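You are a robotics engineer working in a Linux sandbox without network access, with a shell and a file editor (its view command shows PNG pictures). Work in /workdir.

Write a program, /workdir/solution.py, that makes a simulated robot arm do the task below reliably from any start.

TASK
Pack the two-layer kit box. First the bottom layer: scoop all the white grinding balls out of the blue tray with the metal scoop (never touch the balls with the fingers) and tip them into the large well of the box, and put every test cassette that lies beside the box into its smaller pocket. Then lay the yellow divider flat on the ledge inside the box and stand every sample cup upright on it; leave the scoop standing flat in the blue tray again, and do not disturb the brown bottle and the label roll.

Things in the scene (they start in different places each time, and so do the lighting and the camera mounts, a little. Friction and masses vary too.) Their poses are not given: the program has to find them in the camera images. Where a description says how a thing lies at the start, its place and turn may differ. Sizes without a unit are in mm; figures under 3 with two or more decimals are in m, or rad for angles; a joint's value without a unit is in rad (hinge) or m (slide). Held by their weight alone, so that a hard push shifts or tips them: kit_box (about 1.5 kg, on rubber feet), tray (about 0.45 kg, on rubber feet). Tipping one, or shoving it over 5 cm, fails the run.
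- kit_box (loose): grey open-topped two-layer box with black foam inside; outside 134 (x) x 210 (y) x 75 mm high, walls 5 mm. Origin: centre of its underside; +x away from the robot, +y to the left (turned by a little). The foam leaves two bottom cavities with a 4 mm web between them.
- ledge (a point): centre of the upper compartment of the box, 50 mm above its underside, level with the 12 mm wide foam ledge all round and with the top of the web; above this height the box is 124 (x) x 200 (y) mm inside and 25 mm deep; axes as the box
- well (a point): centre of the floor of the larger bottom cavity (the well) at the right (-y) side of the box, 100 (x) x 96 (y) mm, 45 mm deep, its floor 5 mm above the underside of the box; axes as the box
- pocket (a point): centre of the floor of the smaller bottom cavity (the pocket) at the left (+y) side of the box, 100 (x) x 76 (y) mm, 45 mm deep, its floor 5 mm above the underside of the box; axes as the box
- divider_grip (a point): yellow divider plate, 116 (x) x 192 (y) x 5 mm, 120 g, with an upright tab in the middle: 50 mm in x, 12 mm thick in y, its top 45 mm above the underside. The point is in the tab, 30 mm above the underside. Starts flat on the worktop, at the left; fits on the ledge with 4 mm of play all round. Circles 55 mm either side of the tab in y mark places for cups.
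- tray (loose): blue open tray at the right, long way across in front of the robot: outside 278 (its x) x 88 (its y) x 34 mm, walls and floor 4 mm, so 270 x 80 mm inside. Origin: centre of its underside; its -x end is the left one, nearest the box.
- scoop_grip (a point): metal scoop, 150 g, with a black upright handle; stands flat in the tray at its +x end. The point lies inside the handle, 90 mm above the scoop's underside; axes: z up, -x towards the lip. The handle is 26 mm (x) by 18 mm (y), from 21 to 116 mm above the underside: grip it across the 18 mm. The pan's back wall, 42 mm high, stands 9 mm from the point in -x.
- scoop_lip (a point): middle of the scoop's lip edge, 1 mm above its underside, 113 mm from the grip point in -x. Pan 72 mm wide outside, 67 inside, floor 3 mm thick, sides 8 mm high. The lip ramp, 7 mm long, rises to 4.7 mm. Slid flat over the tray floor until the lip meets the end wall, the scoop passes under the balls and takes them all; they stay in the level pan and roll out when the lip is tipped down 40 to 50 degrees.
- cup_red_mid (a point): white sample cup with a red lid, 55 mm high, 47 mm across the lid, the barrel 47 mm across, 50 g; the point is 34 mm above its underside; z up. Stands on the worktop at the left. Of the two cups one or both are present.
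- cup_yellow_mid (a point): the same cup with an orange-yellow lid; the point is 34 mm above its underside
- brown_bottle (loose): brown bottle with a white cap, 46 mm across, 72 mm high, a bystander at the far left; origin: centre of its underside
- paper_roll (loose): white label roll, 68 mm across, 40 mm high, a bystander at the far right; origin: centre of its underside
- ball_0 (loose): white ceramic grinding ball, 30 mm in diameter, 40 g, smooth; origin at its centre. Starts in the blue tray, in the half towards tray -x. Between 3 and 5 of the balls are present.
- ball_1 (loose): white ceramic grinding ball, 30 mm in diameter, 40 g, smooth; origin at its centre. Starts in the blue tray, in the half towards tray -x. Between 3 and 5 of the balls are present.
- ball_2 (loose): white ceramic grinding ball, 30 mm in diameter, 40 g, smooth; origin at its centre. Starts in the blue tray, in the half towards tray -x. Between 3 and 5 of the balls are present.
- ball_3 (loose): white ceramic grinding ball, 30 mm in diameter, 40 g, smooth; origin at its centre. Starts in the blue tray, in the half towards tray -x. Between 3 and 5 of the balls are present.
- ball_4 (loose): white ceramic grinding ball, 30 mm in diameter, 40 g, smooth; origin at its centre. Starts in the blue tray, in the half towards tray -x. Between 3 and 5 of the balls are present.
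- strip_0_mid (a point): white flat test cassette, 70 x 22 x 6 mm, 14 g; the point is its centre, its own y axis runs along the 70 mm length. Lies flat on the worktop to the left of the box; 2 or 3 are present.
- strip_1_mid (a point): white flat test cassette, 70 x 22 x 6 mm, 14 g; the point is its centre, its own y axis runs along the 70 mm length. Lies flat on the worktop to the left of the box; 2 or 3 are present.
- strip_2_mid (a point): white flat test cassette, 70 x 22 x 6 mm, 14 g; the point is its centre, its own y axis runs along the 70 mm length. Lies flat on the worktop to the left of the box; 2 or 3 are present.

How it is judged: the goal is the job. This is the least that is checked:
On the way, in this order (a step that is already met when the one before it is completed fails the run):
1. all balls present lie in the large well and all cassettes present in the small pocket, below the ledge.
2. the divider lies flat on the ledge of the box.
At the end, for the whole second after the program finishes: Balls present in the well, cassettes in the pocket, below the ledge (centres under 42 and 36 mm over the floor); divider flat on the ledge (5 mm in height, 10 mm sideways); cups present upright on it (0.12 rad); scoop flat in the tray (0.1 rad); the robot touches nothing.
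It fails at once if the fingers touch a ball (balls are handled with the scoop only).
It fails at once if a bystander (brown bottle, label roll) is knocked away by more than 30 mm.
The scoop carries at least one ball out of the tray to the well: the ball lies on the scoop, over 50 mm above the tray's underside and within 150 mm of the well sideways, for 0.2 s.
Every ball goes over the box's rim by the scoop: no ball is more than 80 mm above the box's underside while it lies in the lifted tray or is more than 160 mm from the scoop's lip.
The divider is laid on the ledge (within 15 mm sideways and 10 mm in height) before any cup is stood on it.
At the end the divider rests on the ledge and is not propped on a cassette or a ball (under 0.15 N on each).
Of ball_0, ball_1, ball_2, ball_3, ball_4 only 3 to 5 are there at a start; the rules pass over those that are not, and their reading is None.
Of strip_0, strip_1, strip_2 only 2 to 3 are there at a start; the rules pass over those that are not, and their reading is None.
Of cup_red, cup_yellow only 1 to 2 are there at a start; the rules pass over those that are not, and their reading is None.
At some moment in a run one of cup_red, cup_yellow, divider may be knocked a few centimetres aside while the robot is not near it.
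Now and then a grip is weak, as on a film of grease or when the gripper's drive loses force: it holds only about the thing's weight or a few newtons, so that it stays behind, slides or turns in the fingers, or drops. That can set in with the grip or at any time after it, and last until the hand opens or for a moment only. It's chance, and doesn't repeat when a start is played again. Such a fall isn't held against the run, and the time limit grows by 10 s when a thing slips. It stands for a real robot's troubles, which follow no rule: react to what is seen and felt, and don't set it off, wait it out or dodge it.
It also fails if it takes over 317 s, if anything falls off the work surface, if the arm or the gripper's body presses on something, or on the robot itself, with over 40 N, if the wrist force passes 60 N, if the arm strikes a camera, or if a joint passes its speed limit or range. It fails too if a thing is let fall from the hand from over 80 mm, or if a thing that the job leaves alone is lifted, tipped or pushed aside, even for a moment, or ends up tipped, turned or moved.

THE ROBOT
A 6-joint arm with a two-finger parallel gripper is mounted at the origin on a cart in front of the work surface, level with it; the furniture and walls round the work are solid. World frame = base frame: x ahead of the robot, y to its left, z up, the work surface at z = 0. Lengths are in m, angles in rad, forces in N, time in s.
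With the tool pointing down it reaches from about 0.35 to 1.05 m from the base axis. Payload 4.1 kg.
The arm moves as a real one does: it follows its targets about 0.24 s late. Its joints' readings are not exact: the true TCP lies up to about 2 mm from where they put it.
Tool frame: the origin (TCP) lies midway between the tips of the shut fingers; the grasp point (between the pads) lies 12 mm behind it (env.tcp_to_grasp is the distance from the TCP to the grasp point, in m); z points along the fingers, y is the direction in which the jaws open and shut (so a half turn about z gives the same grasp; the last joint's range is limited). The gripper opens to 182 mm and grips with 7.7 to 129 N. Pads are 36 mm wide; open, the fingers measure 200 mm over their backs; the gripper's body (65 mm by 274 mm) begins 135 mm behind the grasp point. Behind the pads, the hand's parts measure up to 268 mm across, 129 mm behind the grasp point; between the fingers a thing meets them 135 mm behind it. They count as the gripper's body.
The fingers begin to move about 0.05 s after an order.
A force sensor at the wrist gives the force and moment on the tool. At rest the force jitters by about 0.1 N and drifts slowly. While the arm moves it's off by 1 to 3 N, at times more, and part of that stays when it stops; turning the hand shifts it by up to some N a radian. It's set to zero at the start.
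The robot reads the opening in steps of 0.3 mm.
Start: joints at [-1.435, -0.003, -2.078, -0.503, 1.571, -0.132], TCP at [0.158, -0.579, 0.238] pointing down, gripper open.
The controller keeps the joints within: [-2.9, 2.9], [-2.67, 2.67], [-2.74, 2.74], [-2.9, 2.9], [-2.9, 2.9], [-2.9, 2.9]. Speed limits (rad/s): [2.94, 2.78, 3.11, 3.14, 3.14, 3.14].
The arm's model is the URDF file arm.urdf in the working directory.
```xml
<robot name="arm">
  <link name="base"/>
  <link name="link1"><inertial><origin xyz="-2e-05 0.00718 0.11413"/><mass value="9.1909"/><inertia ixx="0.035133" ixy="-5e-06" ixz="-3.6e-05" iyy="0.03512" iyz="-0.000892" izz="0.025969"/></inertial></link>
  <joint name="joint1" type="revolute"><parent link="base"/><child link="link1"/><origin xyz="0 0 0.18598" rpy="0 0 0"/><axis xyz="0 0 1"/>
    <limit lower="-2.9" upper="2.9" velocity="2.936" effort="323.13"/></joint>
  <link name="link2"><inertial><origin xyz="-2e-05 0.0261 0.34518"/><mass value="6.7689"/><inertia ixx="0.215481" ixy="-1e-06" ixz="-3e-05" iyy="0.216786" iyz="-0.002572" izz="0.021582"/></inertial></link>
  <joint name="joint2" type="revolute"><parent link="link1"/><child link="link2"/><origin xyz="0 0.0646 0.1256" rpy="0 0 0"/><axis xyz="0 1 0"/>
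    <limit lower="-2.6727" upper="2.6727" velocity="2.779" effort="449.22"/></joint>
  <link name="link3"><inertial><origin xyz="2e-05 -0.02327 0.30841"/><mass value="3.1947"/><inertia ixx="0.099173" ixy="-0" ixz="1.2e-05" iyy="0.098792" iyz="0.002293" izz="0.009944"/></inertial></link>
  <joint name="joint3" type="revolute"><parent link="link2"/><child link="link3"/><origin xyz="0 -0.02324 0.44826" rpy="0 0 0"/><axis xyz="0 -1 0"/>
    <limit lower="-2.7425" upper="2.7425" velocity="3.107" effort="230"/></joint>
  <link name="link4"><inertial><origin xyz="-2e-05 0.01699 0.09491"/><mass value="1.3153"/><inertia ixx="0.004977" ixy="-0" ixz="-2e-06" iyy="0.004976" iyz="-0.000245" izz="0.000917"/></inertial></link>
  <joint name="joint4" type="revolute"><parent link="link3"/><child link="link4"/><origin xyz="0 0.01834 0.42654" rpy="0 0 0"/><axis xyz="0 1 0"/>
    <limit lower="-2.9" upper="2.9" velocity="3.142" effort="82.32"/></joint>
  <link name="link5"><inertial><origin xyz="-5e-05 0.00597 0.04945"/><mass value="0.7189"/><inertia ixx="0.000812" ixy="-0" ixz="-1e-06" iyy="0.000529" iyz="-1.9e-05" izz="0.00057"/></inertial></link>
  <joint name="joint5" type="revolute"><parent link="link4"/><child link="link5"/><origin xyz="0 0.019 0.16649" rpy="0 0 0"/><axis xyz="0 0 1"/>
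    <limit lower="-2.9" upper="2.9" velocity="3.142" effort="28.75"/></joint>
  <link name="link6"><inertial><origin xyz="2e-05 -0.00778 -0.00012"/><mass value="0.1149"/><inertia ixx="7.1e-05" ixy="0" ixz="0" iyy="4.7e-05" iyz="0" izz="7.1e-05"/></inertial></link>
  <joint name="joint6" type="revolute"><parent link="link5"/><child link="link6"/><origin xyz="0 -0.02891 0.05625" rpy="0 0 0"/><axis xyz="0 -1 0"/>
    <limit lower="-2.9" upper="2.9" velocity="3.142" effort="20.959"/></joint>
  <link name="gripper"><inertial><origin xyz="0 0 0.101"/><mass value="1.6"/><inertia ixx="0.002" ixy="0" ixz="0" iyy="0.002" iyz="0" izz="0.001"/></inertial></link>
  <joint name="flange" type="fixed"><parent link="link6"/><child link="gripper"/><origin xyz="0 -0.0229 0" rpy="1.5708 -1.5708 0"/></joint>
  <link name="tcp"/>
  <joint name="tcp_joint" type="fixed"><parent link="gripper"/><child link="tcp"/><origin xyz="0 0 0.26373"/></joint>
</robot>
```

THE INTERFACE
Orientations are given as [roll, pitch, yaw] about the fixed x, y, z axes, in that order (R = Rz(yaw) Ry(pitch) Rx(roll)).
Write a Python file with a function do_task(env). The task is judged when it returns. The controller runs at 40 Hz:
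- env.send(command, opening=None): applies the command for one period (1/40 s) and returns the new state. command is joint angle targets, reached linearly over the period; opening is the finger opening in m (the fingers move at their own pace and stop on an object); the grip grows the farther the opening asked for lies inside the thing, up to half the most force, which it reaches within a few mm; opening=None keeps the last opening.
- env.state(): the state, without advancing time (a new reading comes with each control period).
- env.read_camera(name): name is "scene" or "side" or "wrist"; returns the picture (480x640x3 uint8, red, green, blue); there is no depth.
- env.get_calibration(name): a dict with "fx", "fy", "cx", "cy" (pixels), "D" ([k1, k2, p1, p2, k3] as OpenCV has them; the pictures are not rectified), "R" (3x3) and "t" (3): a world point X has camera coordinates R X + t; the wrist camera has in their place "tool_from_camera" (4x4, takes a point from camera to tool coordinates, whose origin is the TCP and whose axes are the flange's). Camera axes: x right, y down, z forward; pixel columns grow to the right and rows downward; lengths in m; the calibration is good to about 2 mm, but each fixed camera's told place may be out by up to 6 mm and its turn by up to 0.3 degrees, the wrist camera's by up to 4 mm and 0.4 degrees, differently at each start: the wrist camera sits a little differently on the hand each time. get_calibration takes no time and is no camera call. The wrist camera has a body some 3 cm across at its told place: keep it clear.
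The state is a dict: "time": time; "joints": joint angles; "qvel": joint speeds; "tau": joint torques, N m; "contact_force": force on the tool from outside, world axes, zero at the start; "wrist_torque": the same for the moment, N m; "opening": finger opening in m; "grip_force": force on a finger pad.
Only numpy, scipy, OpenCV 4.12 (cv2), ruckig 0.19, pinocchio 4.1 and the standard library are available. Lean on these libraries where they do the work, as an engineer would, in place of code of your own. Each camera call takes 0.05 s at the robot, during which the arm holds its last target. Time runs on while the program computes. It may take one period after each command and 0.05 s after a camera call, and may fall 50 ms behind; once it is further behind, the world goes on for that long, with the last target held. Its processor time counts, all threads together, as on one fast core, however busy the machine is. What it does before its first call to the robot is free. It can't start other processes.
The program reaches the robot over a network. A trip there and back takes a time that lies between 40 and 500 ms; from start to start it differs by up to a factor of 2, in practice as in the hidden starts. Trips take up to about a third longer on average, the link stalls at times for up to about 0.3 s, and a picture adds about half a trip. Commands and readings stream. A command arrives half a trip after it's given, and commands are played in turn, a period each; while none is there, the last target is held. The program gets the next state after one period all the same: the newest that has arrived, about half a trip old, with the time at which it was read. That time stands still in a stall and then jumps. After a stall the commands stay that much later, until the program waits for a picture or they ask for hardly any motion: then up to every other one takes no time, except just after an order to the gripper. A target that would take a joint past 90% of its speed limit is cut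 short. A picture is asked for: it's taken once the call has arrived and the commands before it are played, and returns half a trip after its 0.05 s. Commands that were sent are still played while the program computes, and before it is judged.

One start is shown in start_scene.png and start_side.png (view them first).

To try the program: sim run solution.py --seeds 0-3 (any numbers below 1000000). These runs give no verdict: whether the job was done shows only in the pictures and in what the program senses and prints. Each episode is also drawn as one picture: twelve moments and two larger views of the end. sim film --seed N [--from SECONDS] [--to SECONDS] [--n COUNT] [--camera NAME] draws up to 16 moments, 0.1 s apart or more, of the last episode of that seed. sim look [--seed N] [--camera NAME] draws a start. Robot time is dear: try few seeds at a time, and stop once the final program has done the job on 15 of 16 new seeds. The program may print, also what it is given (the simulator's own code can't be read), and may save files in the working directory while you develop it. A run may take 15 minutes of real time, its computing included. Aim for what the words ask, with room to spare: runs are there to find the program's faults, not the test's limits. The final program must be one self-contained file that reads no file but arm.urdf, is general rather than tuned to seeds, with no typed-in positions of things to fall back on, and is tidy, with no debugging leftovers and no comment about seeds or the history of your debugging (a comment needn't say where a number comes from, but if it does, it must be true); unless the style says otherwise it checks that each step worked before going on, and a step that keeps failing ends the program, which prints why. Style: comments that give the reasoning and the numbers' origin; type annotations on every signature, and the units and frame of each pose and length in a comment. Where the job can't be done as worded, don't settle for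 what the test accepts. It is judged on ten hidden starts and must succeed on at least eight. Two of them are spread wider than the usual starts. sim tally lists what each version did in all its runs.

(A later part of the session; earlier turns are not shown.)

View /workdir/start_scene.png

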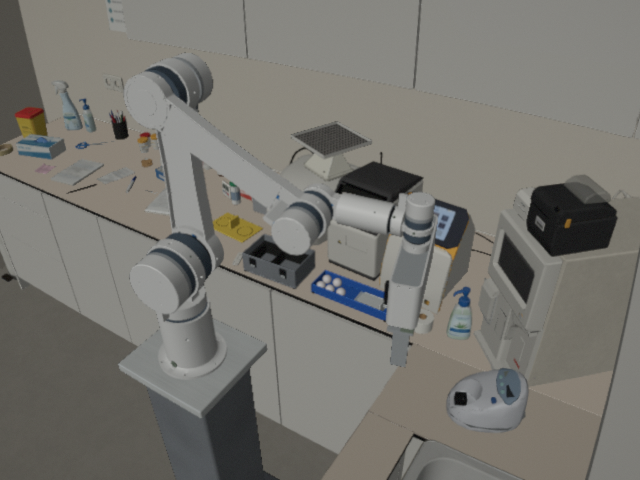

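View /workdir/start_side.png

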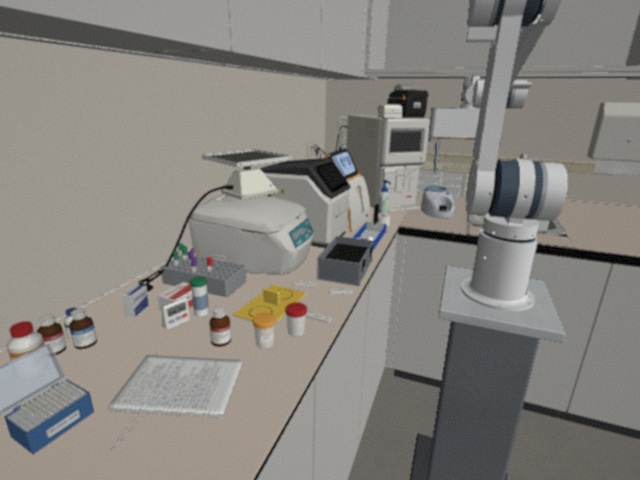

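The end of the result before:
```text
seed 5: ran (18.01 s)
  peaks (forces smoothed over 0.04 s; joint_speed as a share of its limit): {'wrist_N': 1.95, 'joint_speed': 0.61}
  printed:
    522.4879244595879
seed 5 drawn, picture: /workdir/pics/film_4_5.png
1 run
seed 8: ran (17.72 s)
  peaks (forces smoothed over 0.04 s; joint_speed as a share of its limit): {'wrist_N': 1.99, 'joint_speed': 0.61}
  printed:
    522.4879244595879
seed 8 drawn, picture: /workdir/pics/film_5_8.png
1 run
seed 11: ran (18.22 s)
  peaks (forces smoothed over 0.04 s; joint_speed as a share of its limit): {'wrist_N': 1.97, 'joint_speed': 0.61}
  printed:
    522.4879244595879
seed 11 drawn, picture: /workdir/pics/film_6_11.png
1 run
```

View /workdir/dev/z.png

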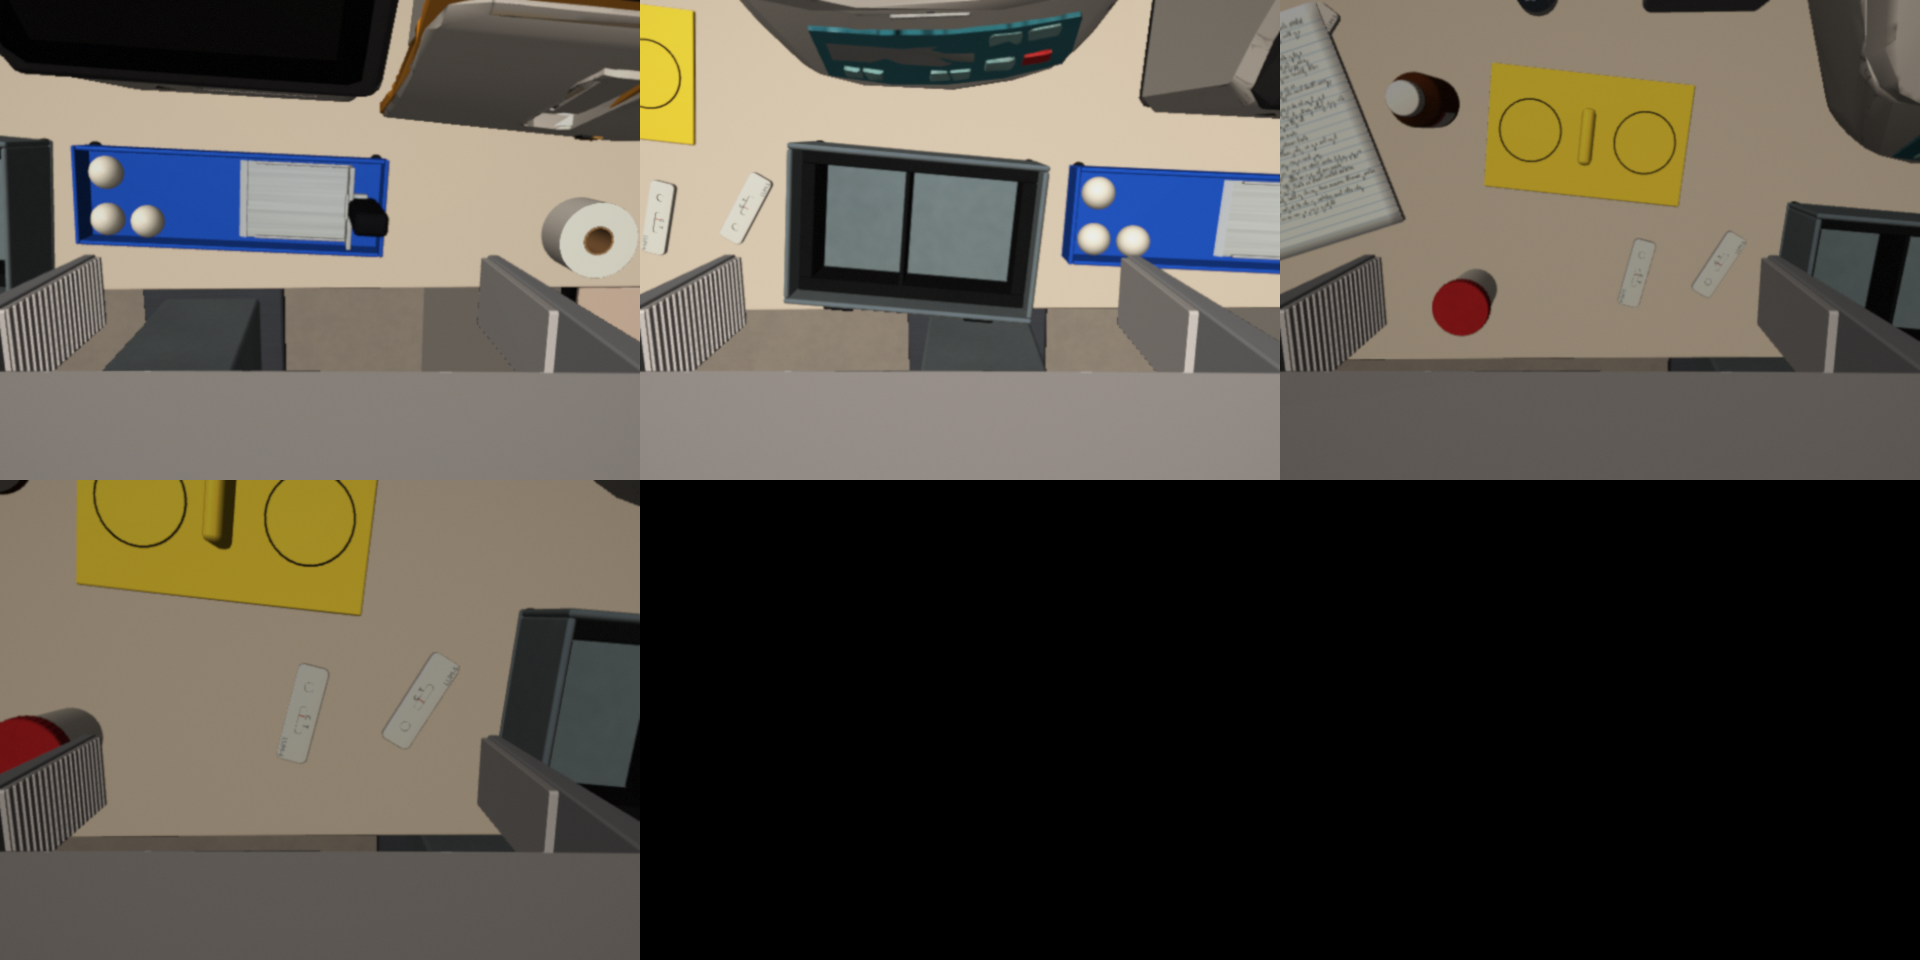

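```bash
cd /workdir; mv dev/p3_52248.pkl dev/s11.pkl; for s in 5 8; do sim run dev/p3.py --seeds $s >/dev/null; mv dev/p3_52248.pkl dev/s$s.pkl; done; python - <<'E'
import cv2,sys,glob,pickle;sys.path.insert(0,'dev')
from mont import mont
D=[pickle.load(open(f,'rb'))['shots'] for f in ('dev/s5.pkl','dev/s8.pkl')]
mont([d[i][1] for d in D for i in range(6) ],'dev/z.png',3)
E
```

View /workdir/dev/z.png

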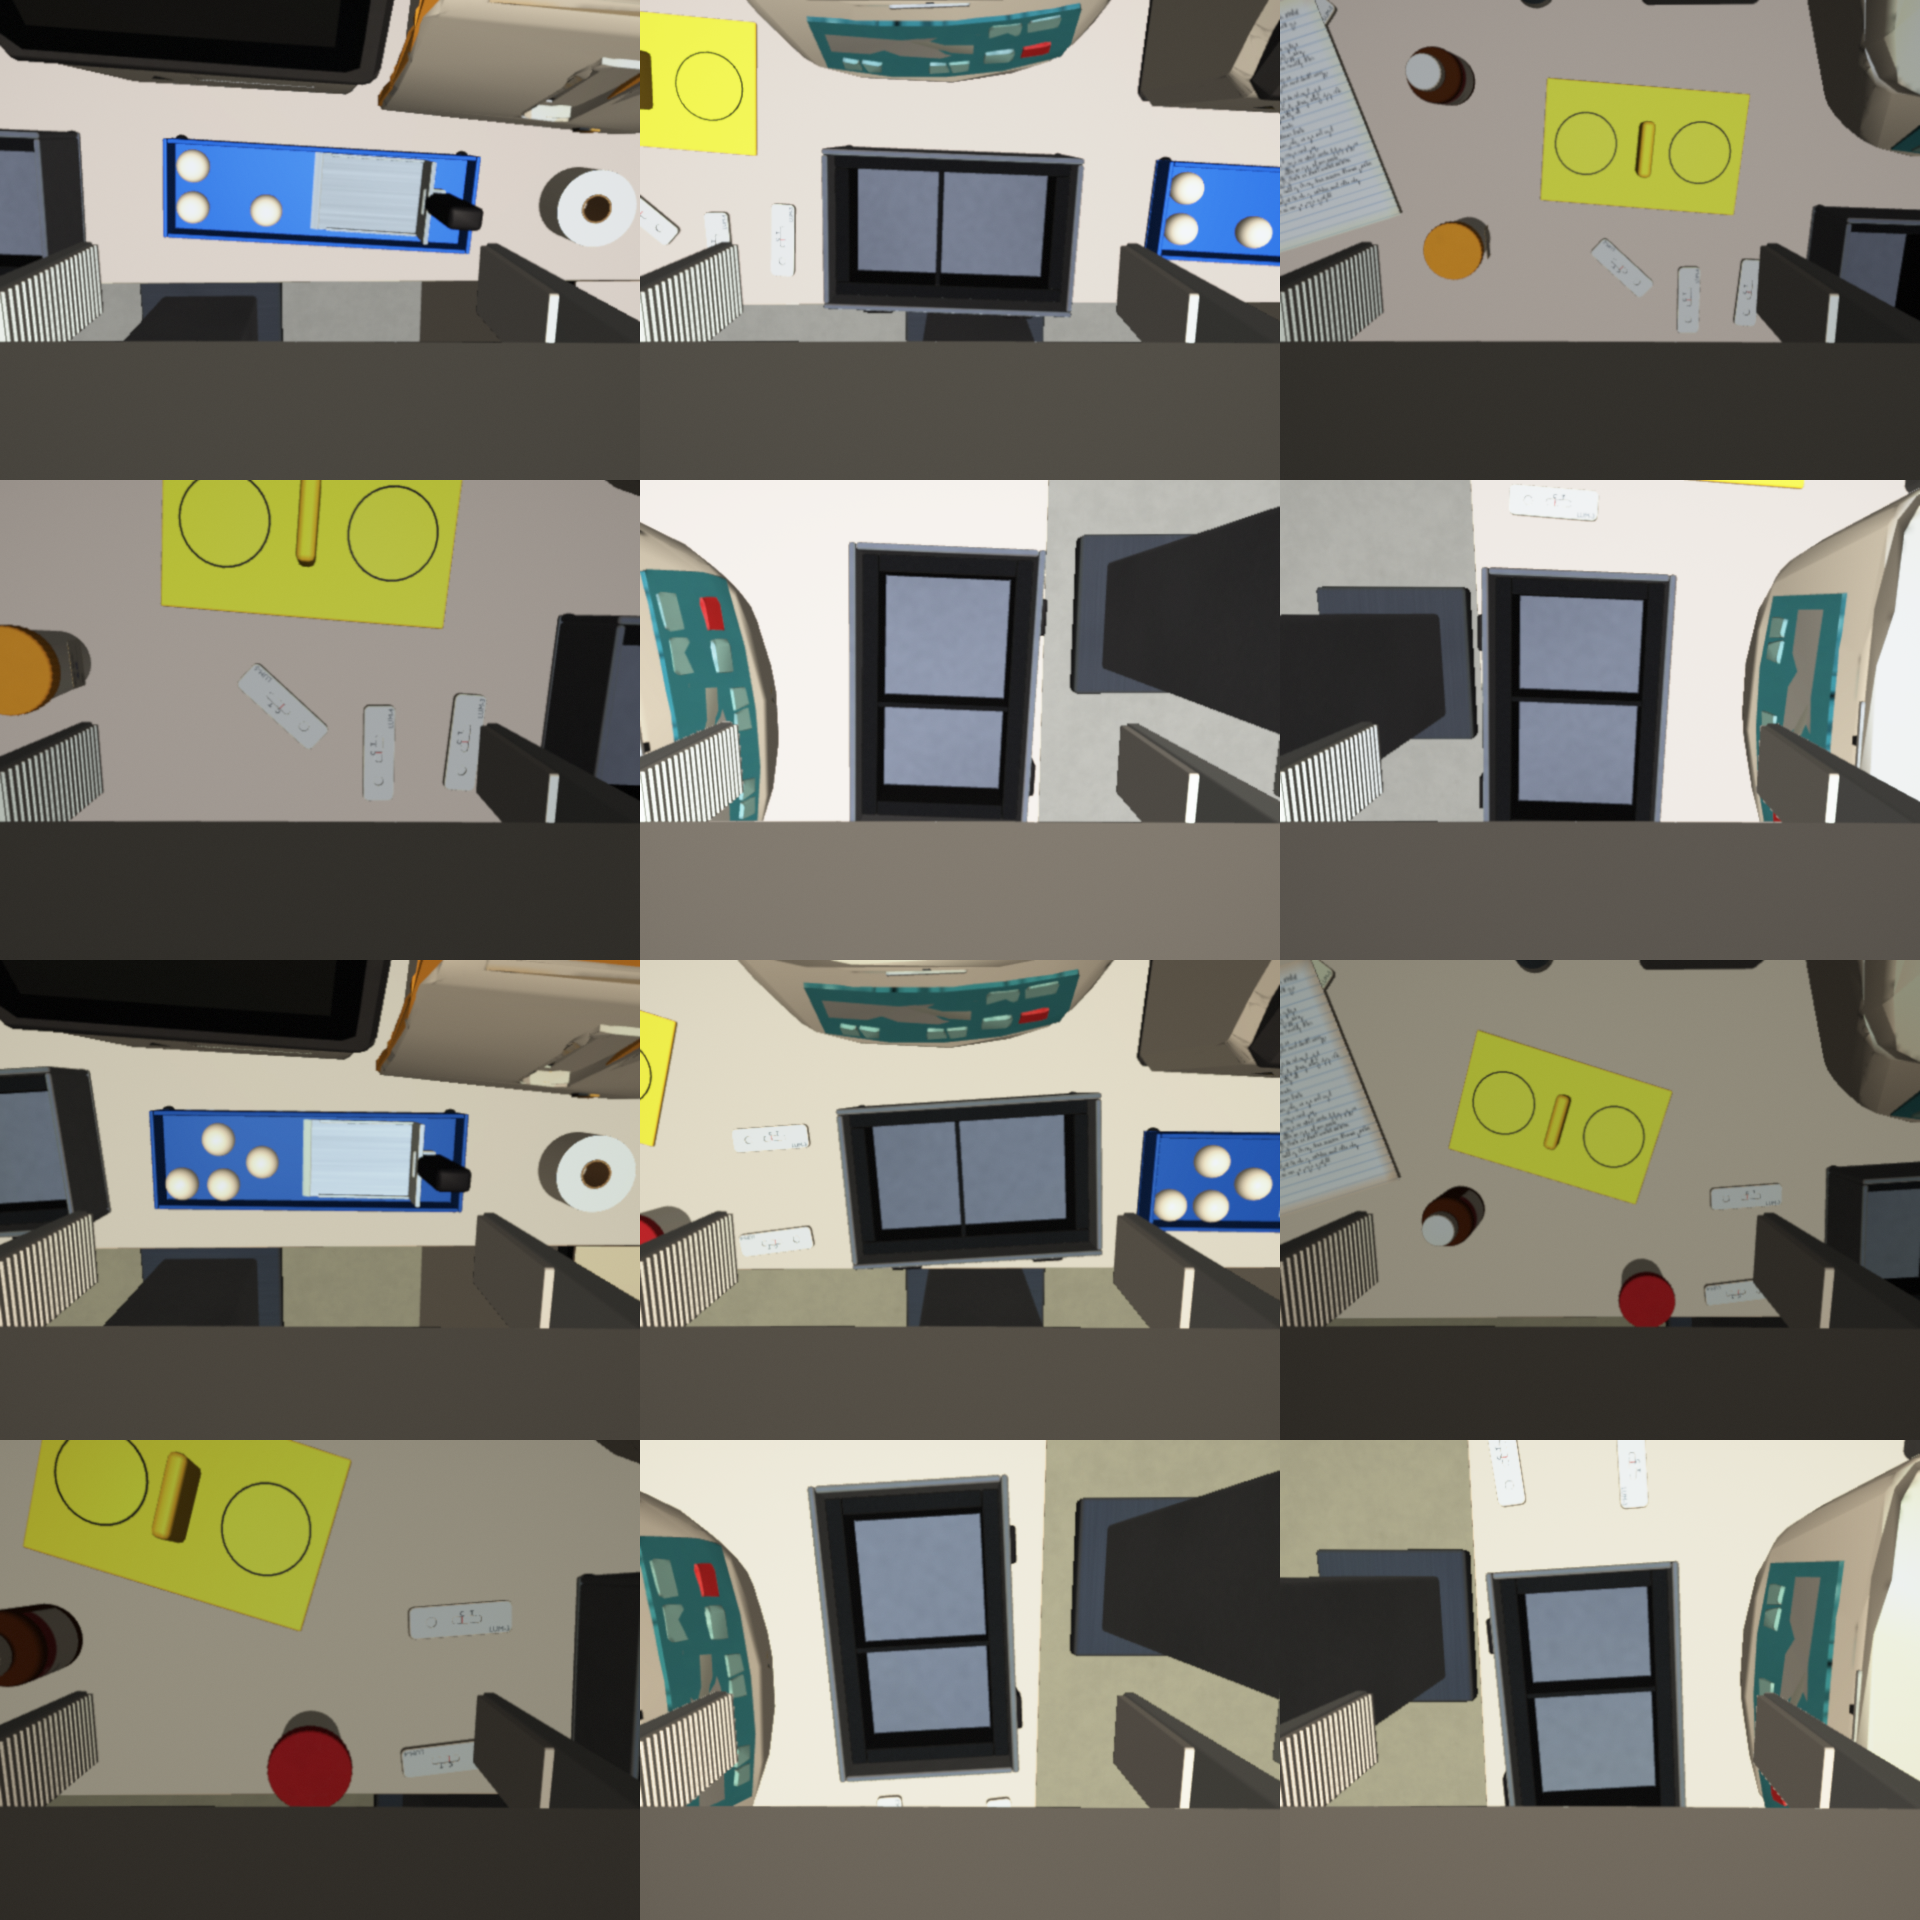

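```bash
cd /workdir; cat > dev/t.py <<'E'
from tri2 import *
# sparse stereo of the centrifuge from views 5, 6 and the side camera silhouette
a,b=[cv2.cvtColor(S[i][1],cv2.COLOR_RGB2GRAY) for i in (5,6)]
cv2.imwrite('dev/z.png',np.vstack([cv2.resize((255*(S[i][1][:240]/255.)**.7).astype('u1'),None,fx=2,fy=2,interpolation=cv2.INTER_CUBIC) for i in (5,6,8)])[...,::-1])
q=np.array([0,-0.003,-2.078,-0.503,1.571,0])
for p in [(.44,0,.07,0,0),(.42,.1,.01,0,0),(.44,.0,.07,0,-.17),(.44,-.1,.15,0,-.17),(.43,-.22,.07,0,-.17),(.44,0.05,.07,0,-.09),(.40,.2,0,0,0),(.40,.05,.15,0,0),(.38,.05,.2,0,0)]:
    print(p,ik(pose(*p),q))
E
python dev/t.py
```

View /workdir/dev/z.png

```text
(0.44, 0, 0.07, 0, 0) [-0.1798  0.0124 -2.6289 -1.0705  1.5708 -0.1798]
(0.42, 0.1, 0.01, 0, 0) [ 0.0504  0.2676 -2.6776 -1.3744  1.5708  0.0504]
(0.44, 0.0, 0.07, 0, -0.17) [-0.205   0.1151 -2.772  -1.4828  1.6052 -0.2021]
(0.44, -0.1, 0.15, 0, -0.17) [-0.4515 -0.2531 -2.6673 -0.9966  1.6447 -0.4458]
(0.43, -0.22, 0.07, 0, -0.17) [-0.7101  0.1502 -2.6544 -1.3633  1.6813 -0.7029]
(0.44, 0.05, 0.07, 0, -0.09) [-0.0701  0.0537 -2.7003 -1.273   1.5771 -0.0698]
(0.4, 0.2, 0, 0, 0) [ 0.2867  0.3288 -2.6414 -1.3994  1.5708  0.2867]
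(0.4, 0.05, 0.15, 0, 0) [-0.0721 -0.3712 -2.6087 -0.6667  1.5708 -0.0721]
(0.38, 0.05, 0.2, 0, 0) [-0.076  -0.5532 -2.553  -0.4291  1.5708 -0.076 ]
```

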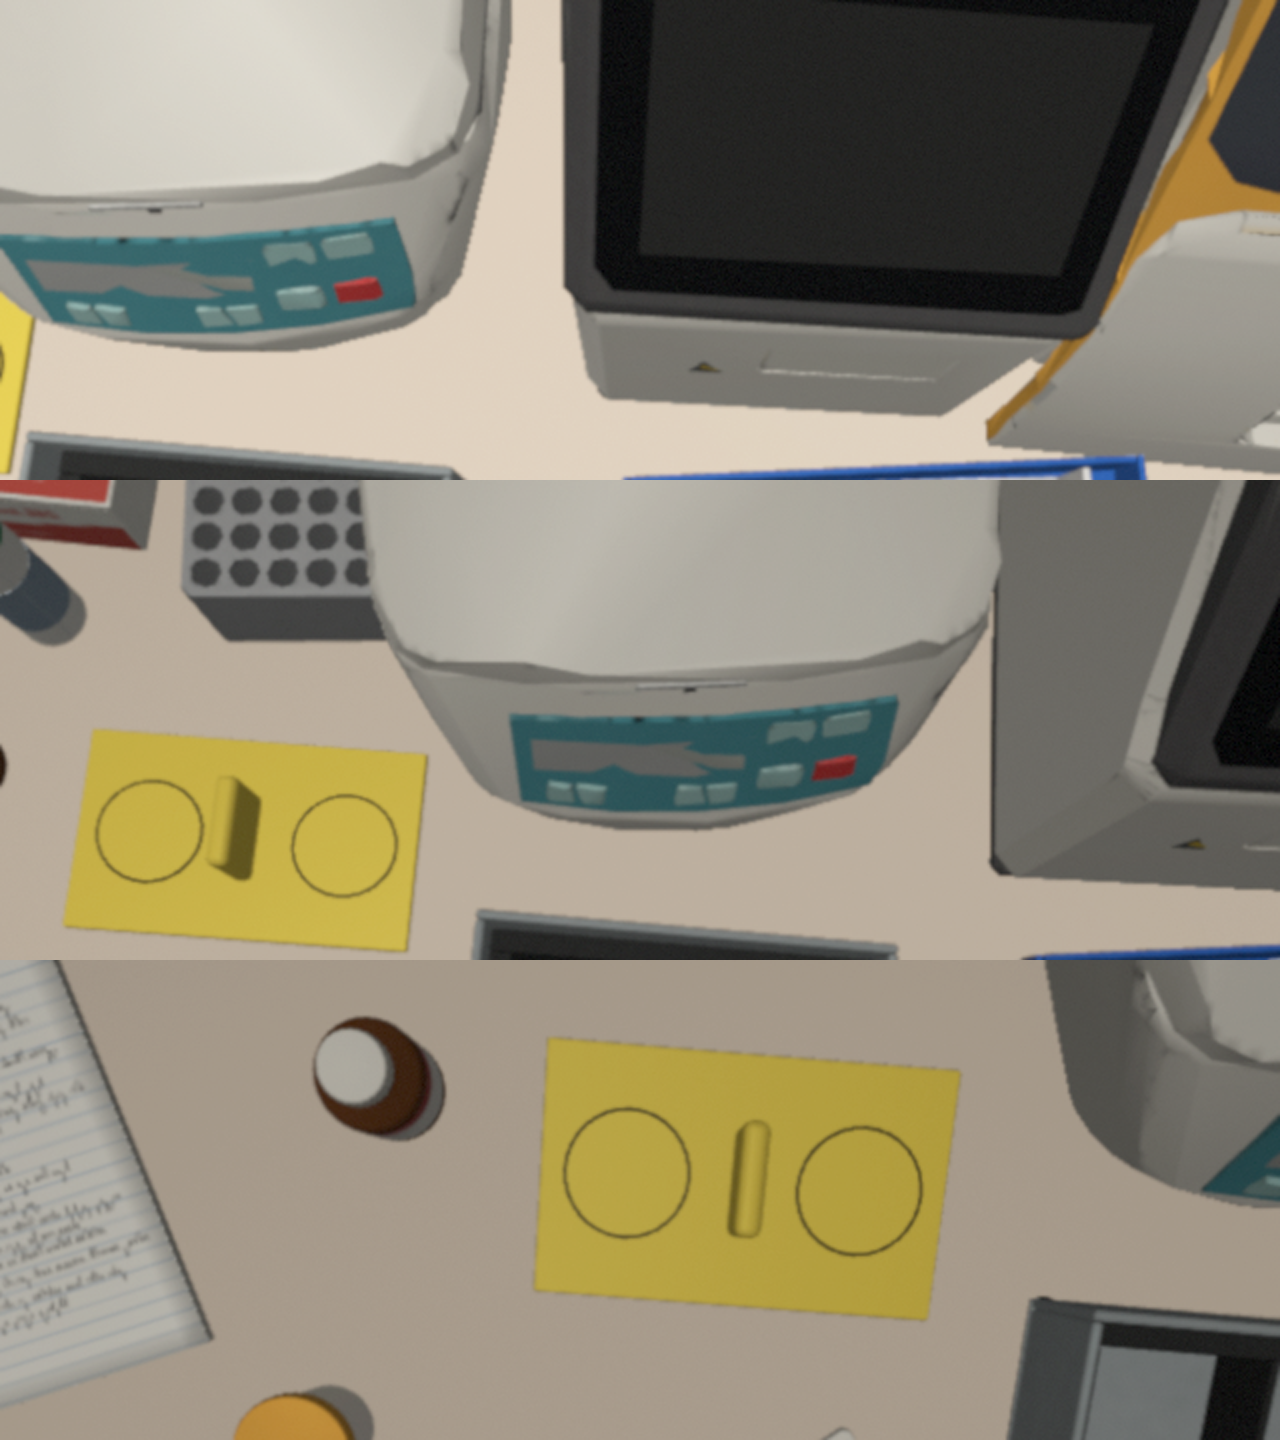

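```bash
cd /workdir; cat > dev/t.py <<'E'
from tri2 import *
def tri(*obs):
    A=0;b=0
    for u,v in obs:
        i=(5,6,8)[int(v//480)];o,r=ray(i,(u/2,(v%480)/2));P=np.eye(3)-np.outer(r,r);A=A+P;b=b+P@o
    return np.linalg.solve(A,b)
print(tri((155,210),(690,689)),tri((395,219),(897,698)),tri((358,290),(835,768)),tri((521,800),(1203,1190),(50,320)),tri((440,662),(1275,1062)),tri((402,648),(1200,1040)),tri((372,590),(1145,985)))
E
python dev/t.py
```

```text
[0.6065 0.0634 0.1729] [ 0.6134 -0.0286  0.1466] [ 0.5906 -0.006   0.1193] [0.5814 0.1411 0.104 ] [0.6168 0.1649 0.1806] [0.6257 0.1828 0.172 ] [0.6466 0.1979 0.1707]
```

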